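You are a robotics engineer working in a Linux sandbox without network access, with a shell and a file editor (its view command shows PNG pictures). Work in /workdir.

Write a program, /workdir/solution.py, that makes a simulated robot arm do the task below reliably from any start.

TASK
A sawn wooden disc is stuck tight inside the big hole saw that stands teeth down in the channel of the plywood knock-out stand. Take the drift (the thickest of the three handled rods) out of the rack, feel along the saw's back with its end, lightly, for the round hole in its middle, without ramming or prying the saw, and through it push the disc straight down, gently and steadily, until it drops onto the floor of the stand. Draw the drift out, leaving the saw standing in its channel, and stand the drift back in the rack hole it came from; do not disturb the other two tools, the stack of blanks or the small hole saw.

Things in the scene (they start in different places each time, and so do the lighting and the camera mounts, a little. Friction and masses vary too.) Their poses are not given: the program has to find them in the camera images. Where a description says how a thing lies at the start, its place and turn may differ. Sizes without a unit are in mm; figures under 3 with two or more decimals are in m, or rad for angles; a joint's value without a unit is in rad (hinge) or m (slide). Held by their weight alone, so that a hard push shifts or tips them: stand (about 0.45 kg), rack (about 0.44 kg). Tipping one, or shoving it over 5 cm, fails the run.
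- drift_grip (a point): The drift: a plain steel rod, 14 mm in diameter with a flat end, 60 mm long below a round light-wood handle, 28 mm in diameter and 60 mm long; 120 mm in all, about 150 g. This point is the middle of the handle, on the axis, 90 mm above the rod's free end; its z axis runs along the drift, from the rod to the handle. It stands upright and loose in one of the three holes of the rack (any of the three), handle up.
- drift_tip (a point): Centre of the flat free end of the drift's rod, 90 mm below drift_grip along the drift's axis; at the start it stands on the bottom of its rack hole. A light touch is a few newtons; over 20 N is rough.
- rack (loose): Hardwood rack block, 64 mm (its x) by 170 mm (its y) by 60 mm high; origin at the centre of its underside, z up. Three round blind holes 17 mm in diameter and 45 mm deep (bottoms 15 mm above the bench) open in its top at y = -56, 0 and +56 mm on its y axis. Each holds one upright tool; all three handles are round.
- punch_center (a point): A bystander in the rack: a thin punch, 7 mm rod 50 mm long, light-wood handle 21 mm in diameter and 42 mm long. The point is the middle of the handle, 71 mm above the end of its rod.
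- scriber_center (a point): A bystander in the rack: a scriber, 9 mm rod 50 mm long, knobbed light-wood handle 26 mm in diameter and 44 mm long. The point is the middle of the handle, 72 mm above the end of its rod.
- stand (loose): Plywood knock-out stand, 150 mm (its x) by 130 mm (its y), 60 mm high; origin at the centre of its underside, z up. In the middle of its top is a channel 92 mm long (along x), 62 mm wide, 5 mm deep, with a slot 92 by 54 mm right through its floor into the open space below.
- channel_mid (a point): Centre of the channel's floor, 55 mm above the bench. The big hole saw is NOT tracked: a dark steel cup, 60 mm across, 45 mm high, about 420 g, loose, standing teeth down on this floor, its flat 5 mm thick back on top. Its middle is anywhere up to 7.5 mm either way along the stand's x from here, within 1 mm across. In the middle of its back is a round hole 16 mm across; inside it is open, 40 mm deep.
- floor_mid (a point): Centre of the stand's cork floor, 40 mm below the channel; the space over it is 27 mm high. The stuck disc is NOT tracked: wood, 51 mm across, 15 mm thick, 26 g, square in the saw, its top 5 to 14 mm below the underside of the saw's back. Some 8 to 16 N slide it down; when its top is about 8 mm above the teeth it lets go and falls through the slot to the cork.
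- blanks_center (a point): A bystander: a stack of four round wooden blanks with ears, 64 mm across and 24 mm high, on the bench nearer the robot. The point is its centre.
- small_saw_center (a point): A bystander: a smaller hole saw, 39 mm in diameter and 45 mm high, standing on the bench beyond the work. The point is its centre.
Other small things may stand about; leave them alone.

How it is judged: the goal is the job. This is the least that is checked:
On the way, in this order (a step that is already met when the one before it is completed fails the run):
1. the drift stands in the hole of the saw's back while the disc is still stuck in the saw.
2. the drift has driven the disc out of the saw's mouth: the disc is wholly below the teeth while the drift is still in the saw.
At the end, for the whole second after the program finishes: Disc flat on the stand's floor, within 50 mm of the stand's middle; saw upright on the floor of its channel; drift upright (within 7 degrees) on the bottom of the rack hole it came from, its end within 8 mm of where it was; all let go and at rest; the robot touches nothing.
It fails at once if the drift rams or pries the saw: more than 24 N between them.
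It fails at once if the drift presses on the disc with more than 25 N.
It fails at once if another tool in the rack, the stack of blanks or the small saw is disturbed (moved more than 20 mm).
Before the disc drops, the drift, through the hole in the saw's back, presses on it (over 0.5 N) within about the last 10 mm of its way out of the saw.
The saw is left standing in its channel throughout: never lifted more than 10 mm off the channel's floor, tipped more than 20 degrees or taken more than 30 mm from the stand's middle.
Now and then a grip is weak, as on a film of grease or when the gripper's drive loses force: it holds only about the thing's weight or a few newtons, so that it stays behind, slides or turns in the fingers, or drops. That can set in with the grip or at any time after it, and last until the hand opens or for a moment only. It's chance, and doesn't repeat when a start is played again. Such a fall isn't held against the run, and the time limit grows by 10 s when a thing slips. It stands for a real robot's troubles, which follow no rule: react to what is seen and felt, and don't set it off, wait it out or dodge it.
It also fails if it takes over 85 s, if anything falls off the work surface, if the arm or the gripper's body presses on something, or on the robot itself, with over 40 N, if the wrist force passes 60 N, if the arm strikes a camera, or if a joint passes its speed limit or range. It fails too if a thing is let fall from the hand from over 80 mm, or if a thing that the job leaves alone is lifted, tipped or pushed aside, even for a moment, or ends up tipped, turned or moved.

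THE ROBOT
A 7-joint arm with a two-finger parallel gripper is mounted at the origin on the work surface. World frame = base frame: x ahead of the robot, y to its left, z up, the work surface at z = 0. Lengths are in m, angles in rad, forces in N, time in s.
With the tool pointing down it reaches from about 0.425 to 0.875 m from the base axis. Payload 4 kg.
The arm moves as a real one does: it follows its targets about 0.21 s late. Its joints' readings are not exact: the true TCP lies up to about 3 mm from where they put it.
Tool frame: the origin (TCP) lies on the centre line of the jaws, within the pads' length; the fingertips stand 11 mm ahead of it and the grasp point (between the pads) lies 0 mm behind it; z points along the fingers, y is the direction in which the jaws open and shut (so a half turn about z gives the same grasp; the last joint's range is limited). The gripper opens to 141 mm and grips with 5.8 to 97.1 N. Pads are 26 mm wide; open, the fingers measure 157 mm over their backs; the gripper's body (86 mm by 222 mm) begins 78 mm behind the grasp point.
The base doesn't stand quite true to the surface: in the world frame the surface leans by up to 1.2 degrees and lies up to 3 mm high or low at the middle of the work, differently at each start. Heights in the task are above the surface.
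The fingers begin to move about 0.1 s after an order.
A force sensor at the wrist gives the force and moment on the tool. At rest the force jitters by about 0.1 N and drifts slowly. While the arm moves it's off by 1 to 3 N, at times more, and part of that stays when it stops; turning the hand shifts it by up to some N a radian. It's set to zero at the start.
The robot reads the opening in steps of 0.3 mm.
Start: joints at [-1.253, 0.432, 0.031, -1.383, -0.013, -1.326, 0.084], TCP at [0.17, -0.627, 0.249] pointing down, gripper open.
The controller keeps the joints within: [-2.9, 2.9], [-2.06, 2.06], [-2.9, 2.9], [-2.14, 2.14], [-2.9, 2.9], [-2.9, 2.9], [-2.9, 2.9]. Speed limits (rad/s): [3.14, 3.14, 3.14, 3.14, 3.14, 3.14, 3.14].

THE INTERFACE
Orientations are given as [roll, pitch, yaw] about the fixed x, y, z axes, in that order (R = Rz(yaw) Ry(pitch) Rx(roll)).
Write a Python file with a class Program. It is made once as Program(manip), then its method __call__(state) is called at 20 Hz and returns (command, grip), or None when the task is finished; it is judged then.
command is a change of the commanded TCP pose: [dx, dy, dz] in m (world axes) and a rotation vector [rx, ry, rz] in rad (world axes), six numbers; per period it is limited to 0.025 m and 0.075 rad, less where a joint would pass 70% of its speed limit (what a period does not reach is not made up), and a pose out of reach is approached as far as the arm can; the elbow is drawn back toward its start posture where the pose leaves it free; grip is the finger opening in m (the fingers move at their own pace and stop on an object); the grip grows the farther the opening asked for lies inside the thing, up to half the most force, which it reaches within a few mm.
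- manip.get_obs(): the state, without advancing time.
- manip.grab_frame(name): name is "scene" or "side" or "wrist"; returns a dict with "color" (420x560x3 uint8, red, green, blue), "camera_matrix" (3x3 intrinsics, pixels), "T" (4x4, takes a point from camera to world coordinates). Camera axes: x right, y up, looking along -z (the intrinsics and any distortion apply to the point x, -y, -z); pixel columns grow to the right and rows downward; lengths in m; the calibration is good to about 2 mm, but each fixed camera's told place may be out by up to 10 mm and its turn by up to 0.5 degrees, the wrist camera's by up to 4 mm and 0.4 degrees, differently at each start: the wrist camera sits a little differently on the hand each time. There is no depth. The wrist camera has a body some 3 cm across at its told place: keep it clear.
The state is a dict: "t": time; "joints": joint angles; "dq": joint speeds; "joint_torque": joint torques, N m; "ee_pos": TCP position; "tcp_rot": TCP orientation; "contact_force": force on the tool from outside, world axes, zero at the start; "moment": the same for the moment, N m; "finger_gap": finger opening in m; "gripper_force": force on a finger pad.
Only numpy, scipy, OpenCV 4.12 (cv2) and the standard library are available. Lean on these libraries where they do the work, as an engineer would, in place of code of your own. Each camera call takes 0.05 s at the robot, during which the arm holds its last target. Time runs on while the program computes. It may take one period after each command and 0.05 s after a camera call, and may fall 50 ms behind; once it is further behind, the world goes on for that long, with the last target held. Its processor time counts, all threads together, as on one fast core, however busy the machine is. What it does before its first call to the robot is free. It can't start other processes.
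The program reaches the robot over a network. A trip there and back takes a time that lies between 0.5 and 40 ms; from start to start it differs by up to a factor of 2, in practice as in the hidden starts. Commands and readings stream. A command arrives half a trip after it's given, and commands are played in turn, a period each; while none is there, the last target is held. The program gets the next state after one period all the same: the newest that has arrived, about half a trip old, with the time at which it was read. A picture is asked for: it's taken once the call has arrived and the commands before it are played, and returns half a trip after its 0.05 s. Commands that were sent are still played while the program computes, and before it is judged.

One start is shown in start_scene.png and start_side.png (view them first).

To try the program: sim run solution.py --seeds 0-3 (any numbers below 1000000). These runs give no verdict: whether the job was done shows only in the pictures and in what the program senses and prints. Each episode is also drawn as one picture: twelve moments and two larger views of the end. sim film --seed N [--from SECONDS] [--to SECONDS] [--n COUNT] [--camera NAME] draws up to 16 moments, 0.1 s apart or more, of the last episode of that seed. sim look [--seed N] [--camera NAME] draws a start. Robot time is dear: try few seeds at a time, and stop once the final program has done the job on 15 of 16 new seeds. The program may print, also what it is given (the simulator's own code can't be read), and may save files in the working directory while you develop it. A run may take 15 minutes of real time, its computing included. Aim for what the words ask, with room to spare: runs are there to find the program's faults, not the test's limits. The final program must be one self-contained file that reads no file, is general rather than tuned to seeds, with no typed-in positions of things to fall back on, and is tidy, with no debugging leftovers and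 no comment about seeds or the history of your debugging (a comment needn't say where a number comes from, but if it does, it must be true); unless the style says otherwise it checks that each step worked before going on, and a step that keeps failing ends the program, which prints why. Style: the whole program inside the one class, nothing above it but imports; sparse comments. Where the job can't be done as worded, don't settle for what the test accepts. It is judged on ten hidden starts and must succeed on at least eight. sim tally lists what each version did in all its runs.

View /workdir/start_scene.png

View /workdir/start_side.png

```bash
cd /workdir; ls -la; sim --help; sim run --help; sim look --help; sim film --help; nproc; python3 -V
```

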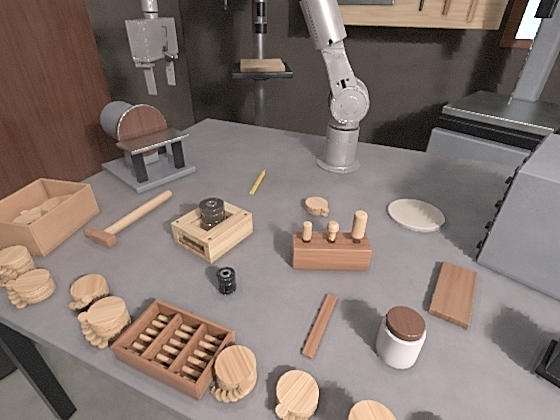

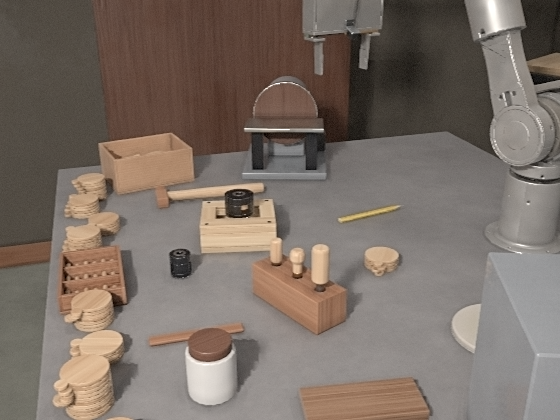

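```text
total 688
drwxr-xr-x  3 agent agent   4096 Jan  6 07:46 .
drwxr-xr-x 23 root  root    4096 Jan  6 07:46 ..
drwxr-xr-x  2 agent agent   4096 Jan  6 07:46 pics
-rw-r--r--  1 agent agent 364954 Jan  1  1970 start_scene.png
-rw-r--r--  1 agent agent 320742 Jan  1  1970 start_side.png
usage: sim [-h] {run,look,film,tally} ...

positional arguments:
  {run,look,film,tally}

options:
  -h, --help            show this help message and exit
usage: sim run [-h] [--seeds SEEDS] [--film] program

positional arguments:
  program

options:
  -h, --help     show this help message and exit
  --seeds SEEDS
  --film
usage: sim look [-h] [--seed SEED] [--camera CAMERA]

options:
  -h, --help       show this help message and exit
  --seed SEED
  --camera CAMERA
usage: sim film [-h] [--seed SEED] [--from START] [--to STOP] [--n N]
                [--camera CAMERA]

options:
  -h, --help       show this help message and exit
  --seed SEED
  --from START
  --to STOP
  --n N
  --camera CAMERA
4
Python 3.13.15
```

```bash
cd /workdir; for s in 1 2 3; do sim look --seed $s; done; sim look --seed 1 --camera wrist; ls pics; sim tally; python3 -c "import cv2,scipy,numpy;print(cv2.__version__,scipy.__version__,numpy.__version__)"; python3 -c "import matplotlib"
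```

```text
picture: /workdir/pics/look_1.png
picture: /workdir/pics/look_2.png
picture: /workdir/pics/look_3.png
picture: /workdir/pics/look_4.png
look_1.png
look_2.png
look_3.png
look_4.png
no runs yet
4.12.0 1.16.1 2.3.5
Traceback (most recent call last):
  File "<string>", line 1, in <module>
    import matplotlib
ModuleNotFoundError: No module named 'matplotlib'
```

View /workdir/pics/look_1.png

View /workdir/pics/look_2.png

View /workdir/pics/look_3.png

View /workdir/pics/look_4.png

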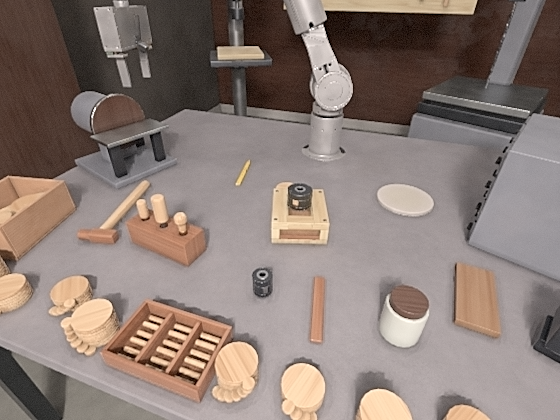

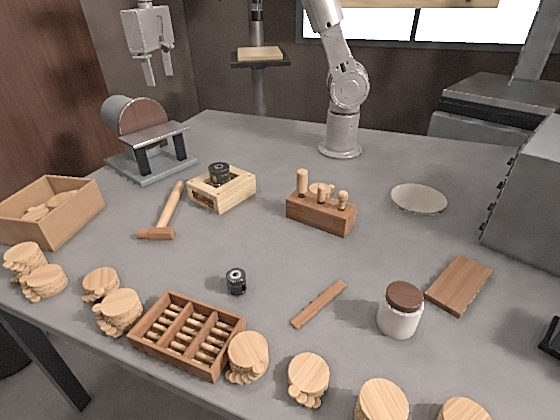

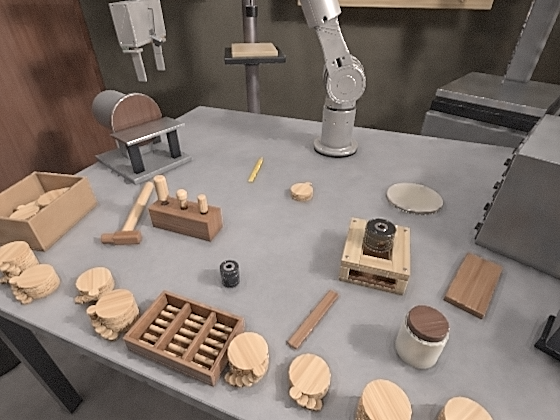

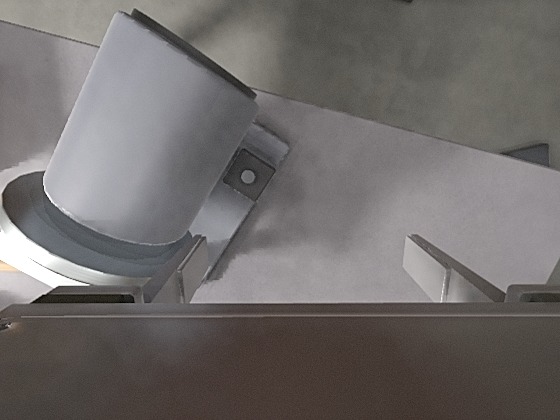

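```bash
cd /workdir; mkdir -p dev d; cat > dev/e1.py <<'E'
import numpy as np, cv2, pickle, time
from scipy.spatial.transform import Rotation as Ro
class Program:
    def __init__(s, manip):
        s.m=manip; s.g=s.run(); s.log=[]; s.fr=[]
    def __call__(s, st):
        s.st=st; s.log.append(st)
        return next(s.g,None)
    def snap(s,n):
        f=s.m.grab_frame(n); f['name']=n; f['st']=s.m.get_obs(); s.fr.append(f)
    def run(s):
        print(s.st)
        for n in ('scene','side','wrist'):
            s.snap(n); print(n,s.fr[-1]['T'],s.fr[-1]['camera_matrix'], s.fr[-1].keys())
        R=Ro.from_euler('xyz',s.st['tcp_rot']) if np.size(s.st['tcp_rot'])==3 else Ro.from_matrix(s.st['tcp_rot'])
        print(R.as_matrix())
        pickle.dump((s.fr,s.log),open('d/e1_%d.pkl'%int(time.time()*1000%1e8),'wb'))
        yield np.zeros(6),0.14
E
sim run dev/e1.py --seeds 0; ls d
```

```text
seed 0: ran (1.64 s)
  peaks (forces smoothed over 0.04 s; joint_speed as a share of its limit): {'wrist_N': 0.9, 'joint_speed': 0.0}
  printed:
    {'t': 0.0, 'joints': array([-1.24998932,  0.43724818,  0.03414266, -1.38810072, -0.00998751,
           -1.32624009,  0.0857221 ]), 'dq': array([-0.00335698, -0.00978645, -0.00387888,  0.00580935,  0.00168427,
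            0.00516388,  0.00171556]), 'joint_torque': array([-1.50846186e-01, -3.34055309e+01, -1.79064449e+00,  1.47826794e+01,
           -1.15815037e+00, -1.04604027e-01,  1.88793564e-02]), 'ee_pos': array([ 0.17431493, -0.62393252,  0.24403368]), 'tcp_rot': array([-3.1376556 ,  0.01012269, -1.30222265]), 'contact_force': array([0., 0., 0.]), 'moment': array([-0.00436333, -0.00282237, -0.00656315]), 'gripper_force': 0.0, 'finger_gap': 0.14044199999999998}
    scene [[-0.38239708 -0.543715    0.74709201  1.09986291]
     [ 0.92375386 -0.24354617  0.29557413  0.21206139]
     [ 0.02124331  0.80315581  0.59539018  0.53808955]
     [ 0.          0.          0.          1.        ]] [[322.84283557   0.         274.21598923]
     [  0.         322.84283557 209.89563593]
     [  0.           0.           1.        ]] dict_keys(['color', 'camera_matrix', 'T', 'name', 'st'])
    side [[-0.96951275 -0.08152489  0.23108164  0.81438521]
     [ 0.24372909 -0.41827716  0.87500877  0.97660574]
     [ 0.02532118  0.90465347  0.42539503  0.57313854]
     [ 0.          0.          0.          1.        ]] [[631.13027001   0.         279.04607222]
     [  0.         631.13027001 214.57869293]
     [  0.           0.           1.        ]] dict_keys(['color', 'camera_matrix', 'T', 'name', 'st'])
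    wrist [[-0.96415468  0.2565473   0.06774386  0.21559639]
     [-0.26531879 -0.92883547 -0.2585935  -0.7000577 ]
     [-0.00341857 -0.26729786  0.96360789  0.42821041]
     [ 0.          0.          0.          1.        ]] [[294.31885436   0.         281.74323709]
     [  0.         294.31885436 208.84764264]
     [  0.           0.           1.        ]] dict_keys(['color', 'camera_matrix', 'T', 'name', 'st'])
    [[ 0.26534292 -0.96415346  0.00110985]
     [-0.96410096 -0.26531603  0.01080428]
     [-0.01012252 -0.00393684 -0.99994102]]
seed 0 drawn, picture: /workdir/pics/film_1_0.png
1 run
e1_21679775.pkl
```

```bash
cd /workdir; rm d/*; cat > dev/e2.py <<'E'
import numpy as np, cv2, pickle, time
from scipy.spatial.transform import Rotation as Ro
class Program:
    def __init__(s, manip):
        s.m=manip; s.g=s.run(); s.log=[]; s.fr=[]
    def __call__(s, st):
        s.st=st
        r=next(s.g,None)
        s.log.append(dict(st,p=s.p.copy()))
        return r
    def snap(s,n):
        f=s.m.grab_frame(n); f['name']=n; f['st']=s.m.get_obs(); s.fr.append(f)
    def move(s,p,yaw,T,g=0.14):
        p0=s.p.copy();R0=s.R; R1=Ro.from_euler('xyz',[np.pi,0,yaw]); rv=(R1*R0.inv()).as_rotvec()
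        n=int(T*20)
        for i in range(1,n+1):
            u=i/n; u=u*u*(3-2*u)
            q=p0+(np.array(p)-p0)*u; R=Ro.from_rotvec(rv*u)*R0
            c=np.r_[q-s.p,(R*s.R.inv()).as_rotvec()]; s.p=q; s.R=R
            yield c,g
        for i in range(12): yield np.zeros(6),g
        print(s.st['t'],s.st['ee_pos']-s.p,s.st['tcp_rot'],s.st['contact_force'],s.st['joints'])
    def run(s):
        s.p=s.st['ee_pos'].copy(); s.R=Ro.from_euler('xyz',s.st['tcp_rot'])
        for n in ('scene','side'): s.snap(n)
        yield from s.move([0.58,0,0.33],0,2.6)
        s.snap('wrist')
        yield from s.move([0.58,-0.15,0.19],0,1.0)
        s.snap('wrist')
        yield from s.move([0.58,0.15,0.19],0,1.3,0.05)
        s.snap('wrist')
        pickle.dump((s.fr,s.log),open('d/e2_%d.pkl'%int(time.time()),'wb'))
E
sim run dev/e2.py --seeds 0-3; ls d
```

```text
seed 0: ran (8.46 s)
  peaks (forces smoothed over 0.04 s; joint_speed as a share of its limit): {'wrist_N': 2.84, 'joint_speed': 0.2}
  printed:
    3.3667 [-0.00519133 -0.00774972  0.00540912] [ 3.13528921 -0.00820165 -0.01043131] [-1.26069006 -0.93354415 -0.45560351] [-0.20767629  0.20882394  0.3527173  -1.49721942 -0.07979105 -1.441274
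      0.15822216]
    5.0583 [-0.00441944 -0.00112619  0.00525355] [ 3.13804652e+00 -8.61753789e-03  3.38240309e-04] [-1.03107834 -0.61776008 -0.92083579] [-0.26859819  0.34483167  0.12292996 -1.63903264 -0.04779343 -1.15148993
     -0.13407667]
    7.05 [-0.00393503 -0.00413486  0.00547067] [ 3.13681255 -0.01082951 -0.00509957] [-1.0744738  -0.45039702 -0.43884001] [ 0.22636909  0.34079639  0.14029318 -1.64498325 -0.06031204 -1.15115647
      0.3879847 ]
seed 1: ran (8.46 s)
  peaks (forces smoothed over 0.04 s; joint_speed as a share of its limit): {'wrist_N': 3.29, 'joint_speed': 0.2}
  printed:
    3.3667 [-0.00168709 -0.00362197  0.00337986] [ 3.13797305e+00  3.26997441e-04 -5.69479638e-03] [ 0.17285512  1.07371186 -0.14726761] [-0.20329669  0.22169124  0.35731551 -1.48554822 -0.08110998 -1.44921181
      0.16159747]
    5.0583 [0.0002221  0.00440488 0.00316739] [ 3.14101190e+00 -2.68539030e-03  7.09632433e-03] [0.55447913 1.15108726 0.37228822] [-0.26271842  0.35532929  0.12856064 -1.62863673 -0.04890307 -1.15801614
     -0.12969574]
    7.05 [ 2.02695105e-05 -4.46830996e-07  3.44723294e-03] [ 3.13917531e+00 -3.87973065e-03 -2.42716901e-04] [ 0.91031815  0.91971312 -0.25631299] [ 0.2278644   0.35465057  0.14210891 -1.62930263 -0.05766712 -1.15875906
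      0.38445908]
seed 2: ran (8.42 s)
  peaks (forces smoothed over 0.04 s; joint_speed as a share of its limit): {'wrist_N': 2.81, 'joint_speed': 0.2}
  printed:
    3.35 [-0.00355992 -0.00729788  0.00224642] [ 3.13848149 -0.00601876 -0.01050623] [ 0.75980193 -0.27064891  0.28057553] [-0.20629146  0.21456195  0.35066161 -1.4967838  -0.07785653 -1.43782776
      0.15739661]
    5.0333 [-0.00283062 -0.00125749  0.00199869] [ 3.14093238e+00 -6.38200522e-03 -3.75366977e-04] [-0.13222097  0.50678276 -0.56434055] [-0.27022176  0.35183074  0.12400815 -1.636585   -0.04636976 -1.14965112
     -0.13466653]
    7.025 [-0.0028646  -0.00422284  0.00231124] [ 3.13985765 -0.00698551 -0.00596338] [ 0.62560927  0.66708106 -0.05525456] [ 0.22406429  0.34699573  0.13963552 -1.64326032 -0.05638601 -1.14911866
      0.38425122]
seed 3: ran (8.46 s)
  peaks (forces smoothed over 0.04 s; joint_speed as a share of its limit): {'wrist_N': 2.85, 'joint_speed': 0.2}
  printed:
    3.3667 [-0.00377809 -0.00796525  0.00223179] [ 3.13854315e+00 -2.60590055e-03 -1.38007770e-02] [-0.22730591 -0.36746407 -0.43330892] [-0.20943979  0.21624114  0.35354911 -1.4947736  -0.07841304 -1.44184251
      0.16027083]
    5.0583 [-3.47344171e-03 -7.93415258e-05  2.05296009e-03] [ 3.14072888e+00 -1.88078056e-03 -5.65145775e-04] [ 0.17935694 -0.18240202 -0.32402381] [-0.26848884  0.35271315  0.12491959 -1.63525393 -0.04770079 -1.15458405
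     -0.13140949]
    7.05 [-0.00317553 -0.00343093  0.00227208] [ 3.13954805e+00 -3.03979536e-03 -6.63083419e-03] [ 0.02423737  0.15374748 -0.10585286] [ 0.2240899   0.34910045  0.14096633 -1.64014289 -0.05585408 -1.15400168
      0.38581583]
seed 0 drawn, picture: /workdir/pics/film_5_0.png
seed 1 drawn, picture: /workdir/pics/film_5_1.png
seed 2 drawn, picture: /workdir/pics/film_5_2.png
seed 3 drawn, picture: /workdir/pics/film_5_3.png
4 run
e2_1799221734.pkl
e2_1799221735.pkl
```

```bash
cd /workdir; cat > dev/v.py <<'E'
import pickle,glob,cv2,numpy as np
np.set_printoptions(precision=4,suppress=True,linewidth=200)
rows=[]
for f in sorted(glob.glob('d/e2*')):
    fr,log=pickle.load(open(f,'rb'))
    rows.append(np.hstack([x['color'][:,:,::-1] for x in fr[2:]]))
cv2.imwrite('pics/a.png',np.vstack(rows))
for l in log[::2]: print(round(l['t'],3),l['p'],(l['ee_pos']-l['p'])*1e3,l['contact_force'],l['finger_gap'])
E
python3 dev/v.py
```

View /workdir/pics/a.png

```text
0.0 [ 0.1736 -0.6232  0.2473] [-0.4456 -0.6833 -0.0907] [0. 0. 0.] 0.14044199999999998
0.25 [ 0.1771 -0.6179  0.248 ] [-3.9321 -5.985  -0.7688] [ 0.1875 -0.3578  0.1054] 0.14044199999999998
0.35 [ 0.1837 -0.6077  0.2493] [-10.3707 -16.1136  -1.6583] [ 0.3238 -0.4838 -0.5175] 0.140175
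0.45 [ 0.1933 -0.593   0.2513] [-19.7479 -30.3637  -1.971 ] [ 0.6766 -0.3122 -0.3018] 0.139908
0.55 [ 0.2055 -0.5743  0.2538] [-32.233  -43.9006  -3.0905] [-0.3721 -0.8743  0.4611] 0.139908
0.65 [ 0.2201 -0.5519  0.2567] [-41.9623 -55.4691  -4.1237] [-1.5568  0.0352  0.1588] 0.139908
0.75 [ 0.2367 -0.5264  0.2601] [-44.553  -64.9627  -5.4587] [-0.1641 -1.2421 -0.4548] 0.139908
0.85 [ 0.2552 -0.4981  0.2639] [-46.0985 -72.9338  -6.601 ] [ 0.7758 -0.5574  0.0804] 0.139908
0.95 [ 0.2752 -0.4674  0.268 ] [-49.6297 -80.415   -7.423 ] [ 0.3798 -0.2905  0.2572] 0.139908
1.05 [ 0.2964 -0.4349  0.2723] [-54.0829 -87.3061  -8.1202] [ 0.5322 -0.9322  0.2032] 0.139908
1.15 [ 0.3186 -0.4008  0.2768] [-58.3093 -93.2876  -8.7029] [-0.0283 -1.1864  1.6881] 0.139908
1.25 [ 0.3415 -0.3657  0.2815] [-61.7404 -98.1858  -9.1695] [ 0.0041 -0.8152 -0.9581] 0.139908
1.35 [ 0.3649 -0.3299  0.2862] [ -63.6812 -101.9608   -9.5107] [-1.1125 -0.5643 -1.7611] 0.139908
1.45 [ 0.3883 -0.2939  0.291 ] [ -64.4277 -104.0932   -9.682 ] [ 0.5239  0.3612 -1.8304] 0.139908
1.55 [ 0.4116 -0.2582  0.2957] [ -64.1074 -104.1319   -9.725 ] [ 0.8757  0.6607 -1.154 ] 0.139908
1.65 [ 0.4345 -0.2231  0.3004] [ -63.52   -103.2484   -9.6294] [ 0.1287  0.1049 -0.1796] 0.139908
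1.75 [ 0.4568 -0.189   0.3049] [ -63.2496 -101.5832   -9.4455] [ 0.524  -0.797  -0.4634] 0.139908
1.85 [ 0.478  -0.1564  0.3092] [-62.2147 -98.3357  -9.8372] [ 1.18    0.4377 -0.2806] 0.139908
1.95 [ 0.498  -0.1258  0.3133] [-61.3928 -93.0637 -11.1105] [-1.5172  0.4342 -0.6872] 0.139908
2.05 [ 0.5164 -0.0975  0.3171] [-58.9582 -87.3659  -8.8073] [ 0.9973 -0.1827  0.7784] 0.139908
2.15 [ 0.5331 -0.0719  0.3205] [-55.4078 -80.9004  -7.4144] [ 0.3052  0.1323 -0.5452] 0.139908
2.25 [ 0.5477 -0.0496  0.3234] [-50.9887 -73.1573  -6.2329] [-0.4479 -0.2535  0.2921] 0.139908
2.35 [ 0.5599 -0.0309  0.3259] [-45.5272 -64.1342  -4.9682] [0.8154 1.6288 0.1952] 0.139908
2.45 [ 0.5694 -0.0162  0.3279] [-38.6085 -53.8027  -3.5585] [ 0.5017  0.5633 -0.0515] 0.139908
2.55 [ 0.5761 -0.006   0.3292] [-31.77   -42.2081  -2.0352] [-0.0862  0.4164  0.7367] 0.139908
2.65 [ 0.5796 -0.0007  0.3299] [-24.0187 -29.3917  -0.3585] [ 0.8547  1.2753 -0.5709] 0.139908
2.75 [0.58 0.   0.33] [-15.7702 -16.2593   1.3813] [ 0.6674  1.6027 -0.8008] 0.139908
2.85 [0.58 0.   0.33] [-9.2656 -6.8637  2.2741] [ 0.35    1.8654 -0.1214] 0.139908
2.95 [0.58 0.   0.33] [-5.9024 -4.0215  2.4257] [0.4849 0.2207 0.1765] 0.139908
3.05 [0.58 0.   0.33] [-4.3493 -3.9191  2.3693] [0.56   0.1067 0.1264] 0.139908
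3.15 [0.58 0.   0.33] [-3.6038 -5.031   2.3819] [1.0727 0.1392 0.2353] 0.139908
3.25 [0.58 0.   0.33] [-3.5101 -6.4561  2.2986] [0.4174 0.1165 0.1124] 0.139908
3.35 [ 0.58   -0.0011  0.329 ] [-3.5599 -6.2104  3.2614] [ 0.7598 -0.2706  0.2806] 0.139908
3.533 [ 0.58   -0.0091  0.3215] [-3.2858  5.2012 10.7547] [1.1283 0.4769 0.0859] 0.139908
3.633 [ 0.58   -0.0234  0.3081] [-3.2386 21.9306 23.548 ] [0.0951 1.7389 0.6438] 0.139908
3.733 [ 0.58   -0.0423  0.2906] [-1.1595 35.9031 38.8034] [0.864  0.3173 1.2785] 0.139908
3.833 [ 0.58   -0.0638  0.2705] [-1.0317 47.2988 49.5215] [-0.0725  1.5451  1.5226] 0.139908
3.933 [ 0.58   -0.0862  0.2495] [-1.3547 54.6384 55.9117] [1.2002 1.3999 0.894 ] 0.139908
4.033 [ 0.58   -0.1077  0.2294] [-1.2704 57.3526 58.5775] [ 2.0726  0.2686 -0.3707] 0.139908
4.133 [ 0.58   -0.1266  0.2119] [-1.1219 55.3586 56.8152] [-0.237  -0.0756  0.1055] 0.139908
4.233 [ 0.58   -0.1409  0.1985] [-1.1464 48.2636 50.3778] [0.1609 0.3727 0.0478] 0.139908
4.333 [ 0.58   -0.1489  0.191 ] [-1.3836 36.0774 39.1595] [ 1.4857  0.2211 -0.7364] 0.139908
4.433 [ 0.58 -0.15  0.19] [-1.9139 19.3561 24.2656] [ 0.2621 -0.1507 -0.7671] 0.139908
4.533 [ 0.58 -0.15  0.19] [-3.3052  3.8981 12.7854] [-0.0433  0.2865 -0.3318] 0.139908
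4.633 [ 0.58 -0.15  0.19] [-6.0506 -4.9613  6.929 ] [ 0.0565 -1.4332 -0.0643] 0.139908
4.733 [ 0.58 -0.15  0.19] [-4.0988 -2.8803  4.2441] [ 1.0829 -0.5295  0.6569] 0.139908
4.833 [ 0.58 -0.15  0.19] [-1.623   0.7645  3.1849] [1.1932 0.4324 0.0574] 0.139908
4.933 [ 0.58 -0.15  0.19] [-1.3564  0.4426  2.5202] [ 0.4748 -0.0835  0.0717] 0.139908
5.033 [ 0.58   -0.1487  0.19  ] [-2.8306 -2.5547  1.9987] [-0.1322  0.5068 -0.5643] 0.139908
5.225 [ 0.58   -0.1389  0.19  ] [ -4.1328 -13.5921   1.1964] [ 0.3157  0.3232 -0.2246] 0.139908
5.325 [ 0.58  -0.121  0.19 ] [ -4.3409 -31.2825   1.1658] [0.588  0.0273 0.1323] 0.135102
5.425 [ 0.58   -0.0965  0.19  ] [ -3.9183 -53.3482   1.1602] [0.0513 0.4531 0.2115] 0.12228599999999999
5.525 [ 0.58  -0.067  0.19 ] [ -3.6537 -75.5273   1.1402] [-1.4717 -2.872   0.2478] 0.108402
5.625 [ 0.58   -0.0343  0.19  ] [ -2.7404 -86.1779   1.1913] [ 0.2429 -0.2735  0.425 ] 0.093984
5.725 [0.58 0.   0.19] [ -1.3296 -92.9369   1.2336] [ 1.3977 -0.2678  0.788 ] 0.079833
5.825 [0.58   0.0343 0.19  ] [ -0.8882 -97.3883   1.2859] [ 0.6611  0.121  -0.2069] 0.06568199999999999
5.925 [0.58  0.067 0.19 ] [ -0.6665 -97.9448   1.2968] [-0.3674 -1.6291  0.5663] 0.053133
6.025 [0.58   0.0965 0.19  ] [ -0.4729 -93.3583   1.336 ] [0.2083 0.4815 0.9962] 0.050462999999999994
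6.125 [0.58  0.121 0.19 ] [ -0.973  -82.3228   1.3165] [0.7264 0.0854 0.2825] 0.049928999999999994
6.225 [0.58   0.1389 0.19  ] [ -2.7222 -68.1253   1.6414] [-0.0464  0.5251 -0.0748] 0.049928999999999994
6.325 [0.58   0.1487 0.19  ] [ -3.3268 -50.5753   2.2984] [ 0.2207  1.565  -0.1186] 0.049928999999999994
6.425 [0.58 0.15 0.19] [ -3.5521 -29.1951   2.466 ] [ 0.6337  0.8537 -0.3335] 0.049928999999999994
6.525 [0.58 0.15 0.19] [ -4.0121 -13.7641   2.5119] [ 1.0424  0.7388 -0.449 ] 0.049928999999999994
6.625 [0.58 0.15 0.19] [-4.0206 -5.5061  2.4409] [ 0.1216  0.8314 -0.0093] 0.049928999999999994
6.725 [0.58 0.15 0.19] [-3.6552 -3.4468  2.3799] [ 0.5395  0.878  -0.1894] 0.049928999999999994
6.825 [0.58 0.15 0.19] [-3.1142 -4.0334  2.3751] [0.744  0.2609 0.2236] 0.049928999999999994
6.925 [0.58 0.15 0.19] [-2.8438 -4.4105  2.3687] [0.8053 0.5167 0.3103] 0.049928999999999994
```

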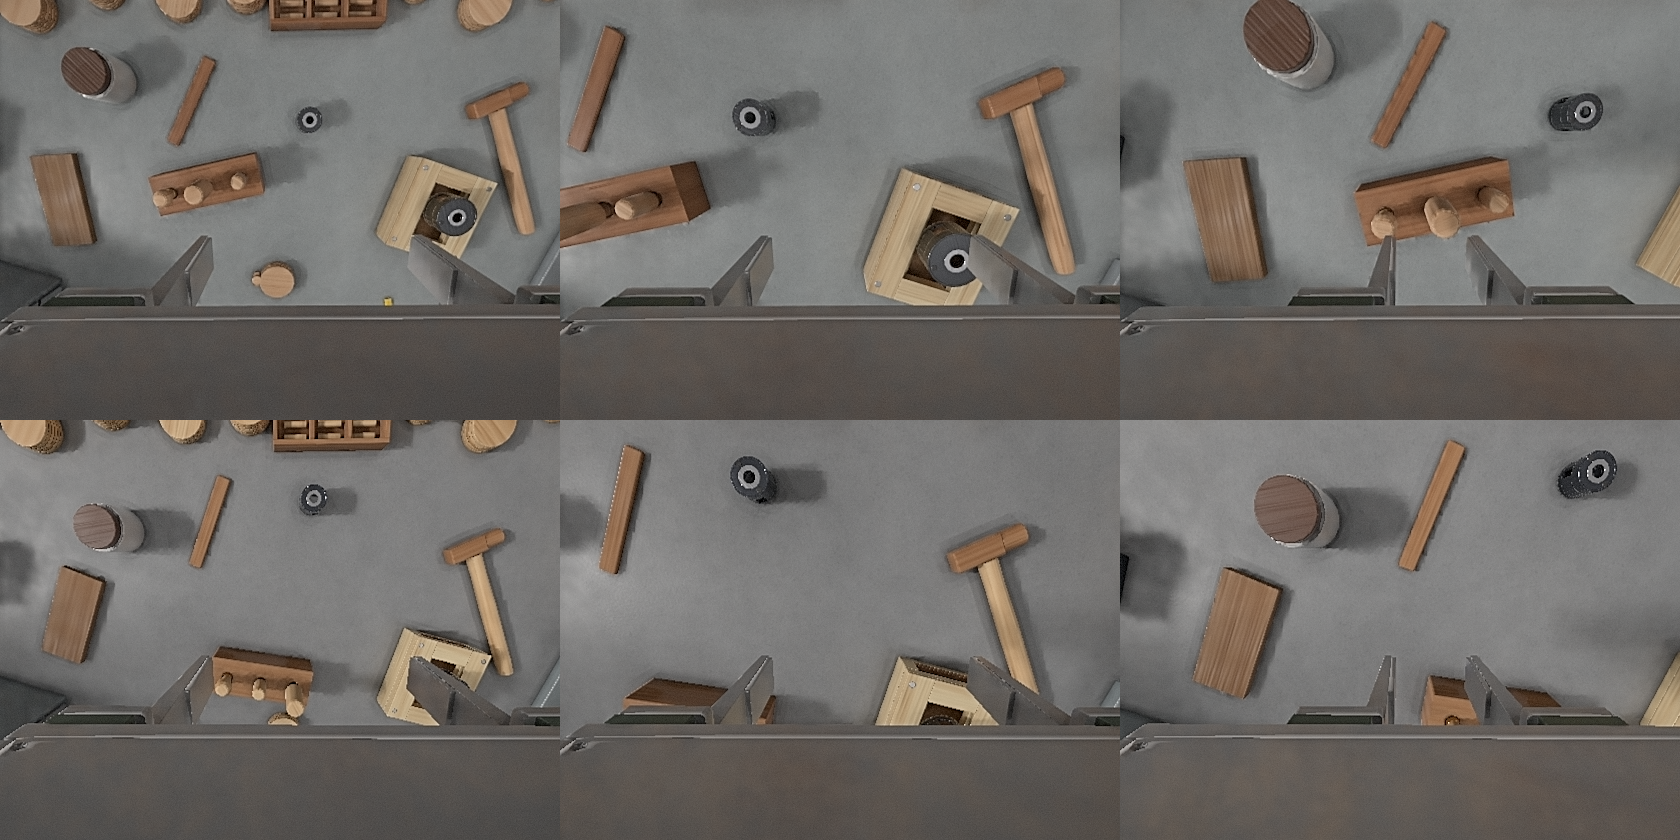

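```bash
cd /workdir; cat > dev/v.py <<'E'
import pickle,glob,cv2,numpy as np
fs=sorted(glob.glob('d/e2*'))
fr,log=pickle.load(open(fs[0],'rb'))
def z(f,x,y,w=100,k=4): return cv2.resize(cv2.getRectSubPix(f['color'],(2*w,int(1.5*w)),(x,y))[:,:,::-1],None,fx=k,fy=k,interpolation=cv2.INTER_CUBIC)
cv2.imwrite('pics/a.png',np.vstack([np.hstack([z(fr[3],380,240),z(fr[4],320,205)]),np.hstack([z(fr[0],330,240),z(fr[1],300,270)])]))
E
python3 dev/v.py
```

View /workdir/pics/a.png

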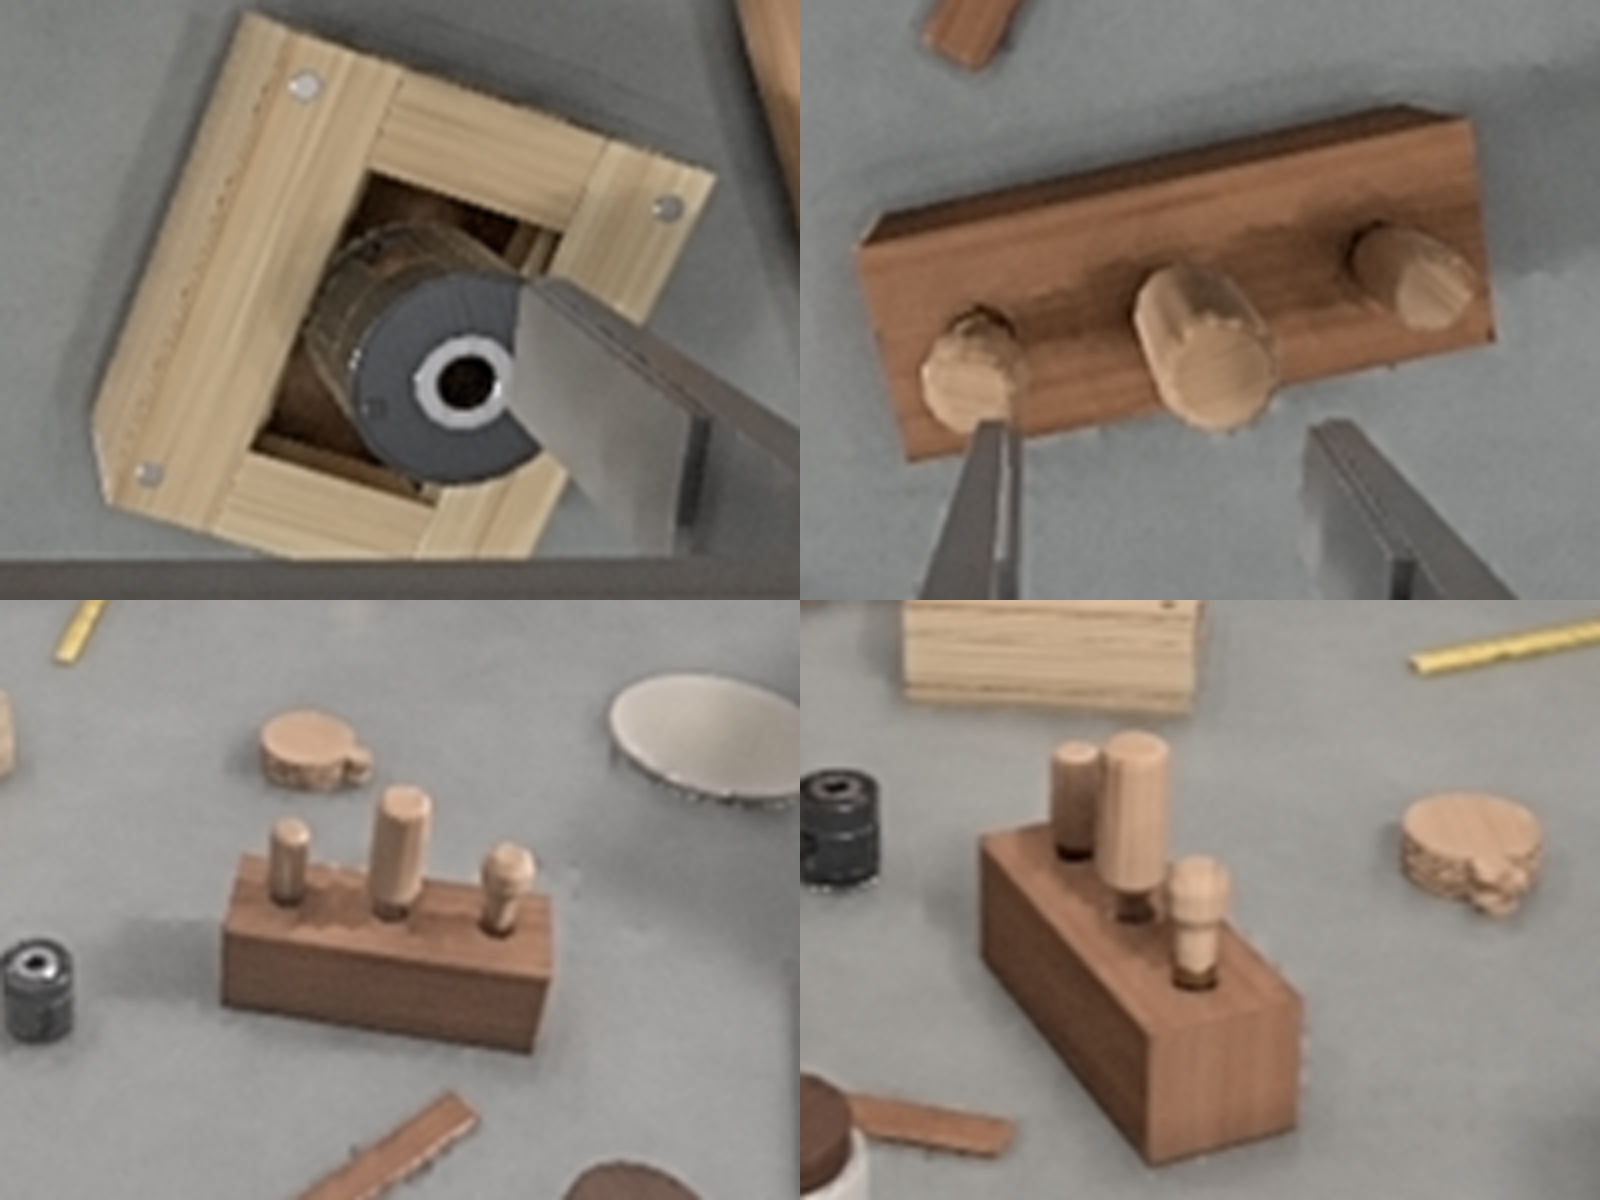

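```bash
cd /workdir; python3 - <<'E'
s=open('dev/e2.py').read()
s=s[:s.index("        yield from s.move([0.58,0,0.33]")]
s=s.replace("u=u*u*(3-2*u)","u=u**3*(10-15*u+6*u*u)").replace("g=0.14):","g=0.14,w=12):").replace("range(12)","range(w)")
open('dev/e3.py','w').write(s+'''        yield from s.move([0.47,0,0.40],0,2.6)
        s.snap('wrist')
        pickle.dump((s.fr,s.log),open('d/e3_%d.pkl'%int(s.fr[0]['T'][0,3]*1e6),'wb'))
''')
open('dev/e4.py','w').write(s+'''        yield from s.move([0.47,0,0.40],0,2.6)
        s.snap('wrist')
        yield from s.move([0.6,0.1,0.2],0,1.5,w=30)
        for d in ([0,.002,0],[0,-.002,0],[0,-.002,0],[.002,0,0],[-.002,0,0],[0,0,-.002],[0,0,.002]):
            yield from s.move(s.p+d,0,0.1,w=20)
        for d in ([0,.0002,0],[0,-.0002,0],[0.0002,0,0],[0,0,-.0004]):
            for i in range(40):
                s.p=s.p+d
                yield np.r_[d,0,0,0],0.14
        yield from s.move(s.p,0,0.1,w=12)
        pickle.dump((s.fr,s.log),open('d/e4_%d.pkl'%int(s.fr[0]['T'][0,3]*1e6),'wb'))
''')
E
sim run dev/e3.py --seeds 3-7 | grep -v '^   '; sim run dev/e4.py --seeds 1 | grep -v '^   '; cat > dev/plot.py <<'E'
import numpy as np,cv2
def plot(t,rows,fn='pics/p.png',W=1600,H=190):
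    out=[];t=np.array(t)
    for name,Y in rows:
        Y=np.array(Y,float).reshape(len(t),-1); im=np.full((H,W,3),255,np.uint8)
        lo,hi=np.nanmin(Y),np.nanmax(Y); hi+=1e-9
        X=(60+(t-t[0])/(t[-1]-t[0])*(W-70)).astype(int)
        for k in np.arange(np.ceil(t[0]),t[-1]):
            x=int(60+(k-t[0])/(t[-1]-t[0])*(W-70)); cv2.line(im,(x,0),(x,H),(225,)*3); cv2.putText(im,'%d'%k,(x,H-2),0,.35,(0,0,0))
        for v in np.linspace(lo,hi,5):
            y=int(H-14-(v-lo)/(hi-lo)*(H-28)); cv2.line(im,(60,y),(W,y),(225,)*3); cv2.putText(im,'%.2f'%v,(0,y+4),0,.4,(0,0,0))
        for j in range(Y.shape[1]):
            cv2.polylines(im,[np.c_[X,(H-14-(Y[:,j]-lo)/(hi-lo)*(H-28))].astype(np.int32)],False,[(0,0,255),(0,150,0),(255,0,0),(0,0,0)][j%4],1,cv2.LINE_AA)
        cv2.putText(im,name,(70,14),0,.5,(0,0,0)); out.append(im)
    cv2.imwrite(fn,np.vstack(out))
E
cat > dev/v.py <<'E'
import pickle,glob,cv2,numpy as np
from plot import plot
ims=[pickle.load(open(f,'rb'))[0][2]['color'][:,:,::-1] for f in sorted(glob.glob('d/e[34]*'))]
cv2.imwrite('pics/a.png',np.vstack([np.hstack(ims[:3]),np.hstack(ims[3:6])]))
fr,log=pickle.load(open(glob.glob('d/e4*')[0],'rb'))
log=[l for l in log if l['t']>5.0]
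P=np.array([l['p'] for l in log])*1e3;E=np.array([l['ee_pos'] for l in log])*1e3
o=E[25]-P[25]
plot([l['t'] for l in log],[(n,np.c_[P[:,i],E[:,i]-o[i]]) for i,n in enumerate('xyz')]+[('F',[l['contact_force'] for l in log]),('M',[l['moment'] for l in log])])
E
python3 dev/v.py
```

View /workdir/pics/a.png

View /workdir/pics/p.png

```text
seed 3: ran (4.78 s)
  peaks (forces smoothed over 0.04 s; joint_speed as a share of its limit): {'wrist_N': 1.3, 'joint_speed': 0.22}
  printed:
seed 4: ran (4.75 s)
  peaks (forces smoothed over 0.04 s; joint_speed as a share of its limit): {'wrist_N': 1.6, 'joint_speed': 0.23}
  printed:
seed 5: ran (4.78 s)
  peaks (forces smoothed over 0.04 s; joint_speed as a share of its limit): {'wrist_N': 1.4, 'joint_speed': 0.23}
  printed:
seed 6: ran (4.78 s)
  peaks (forces smoothed over 0.04 s; joint_speed as a share of its limit): {'wrist_N': 1.95, 'joint_speed': 0.23}
  printed:
seed 7: ran (4.77 s)
  peaks (forces smoothed over 0.04 s; joint_speed as a share of its limit): {'wrist_N': 1.38, 'joint_speed': 0.21}
  printed:
seed 3 drawn, picture: /workdir/pics/film_10_3.png
seed 4 drawn, picture: /workdir/pics/film_10_4.png
seed 5 drawn, picture: /workdir/pics/film_10_5.png
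seed 6 drawn, picture: /workdir/pics/film_10_6.png
seed 7 drawn, picture: /workdir/pics/film_10_7.png
5 run
seed 1: ran (24.2 s)
  peaks (forces smoothed over 0.04 s; joint_speed as a share of its limit): {'wrist_N': 2.05, 'joint_speed': 0.23}
  printed:
seed 1 drawn, picture: /workdir/pics/film_11_1.png
1 run
```

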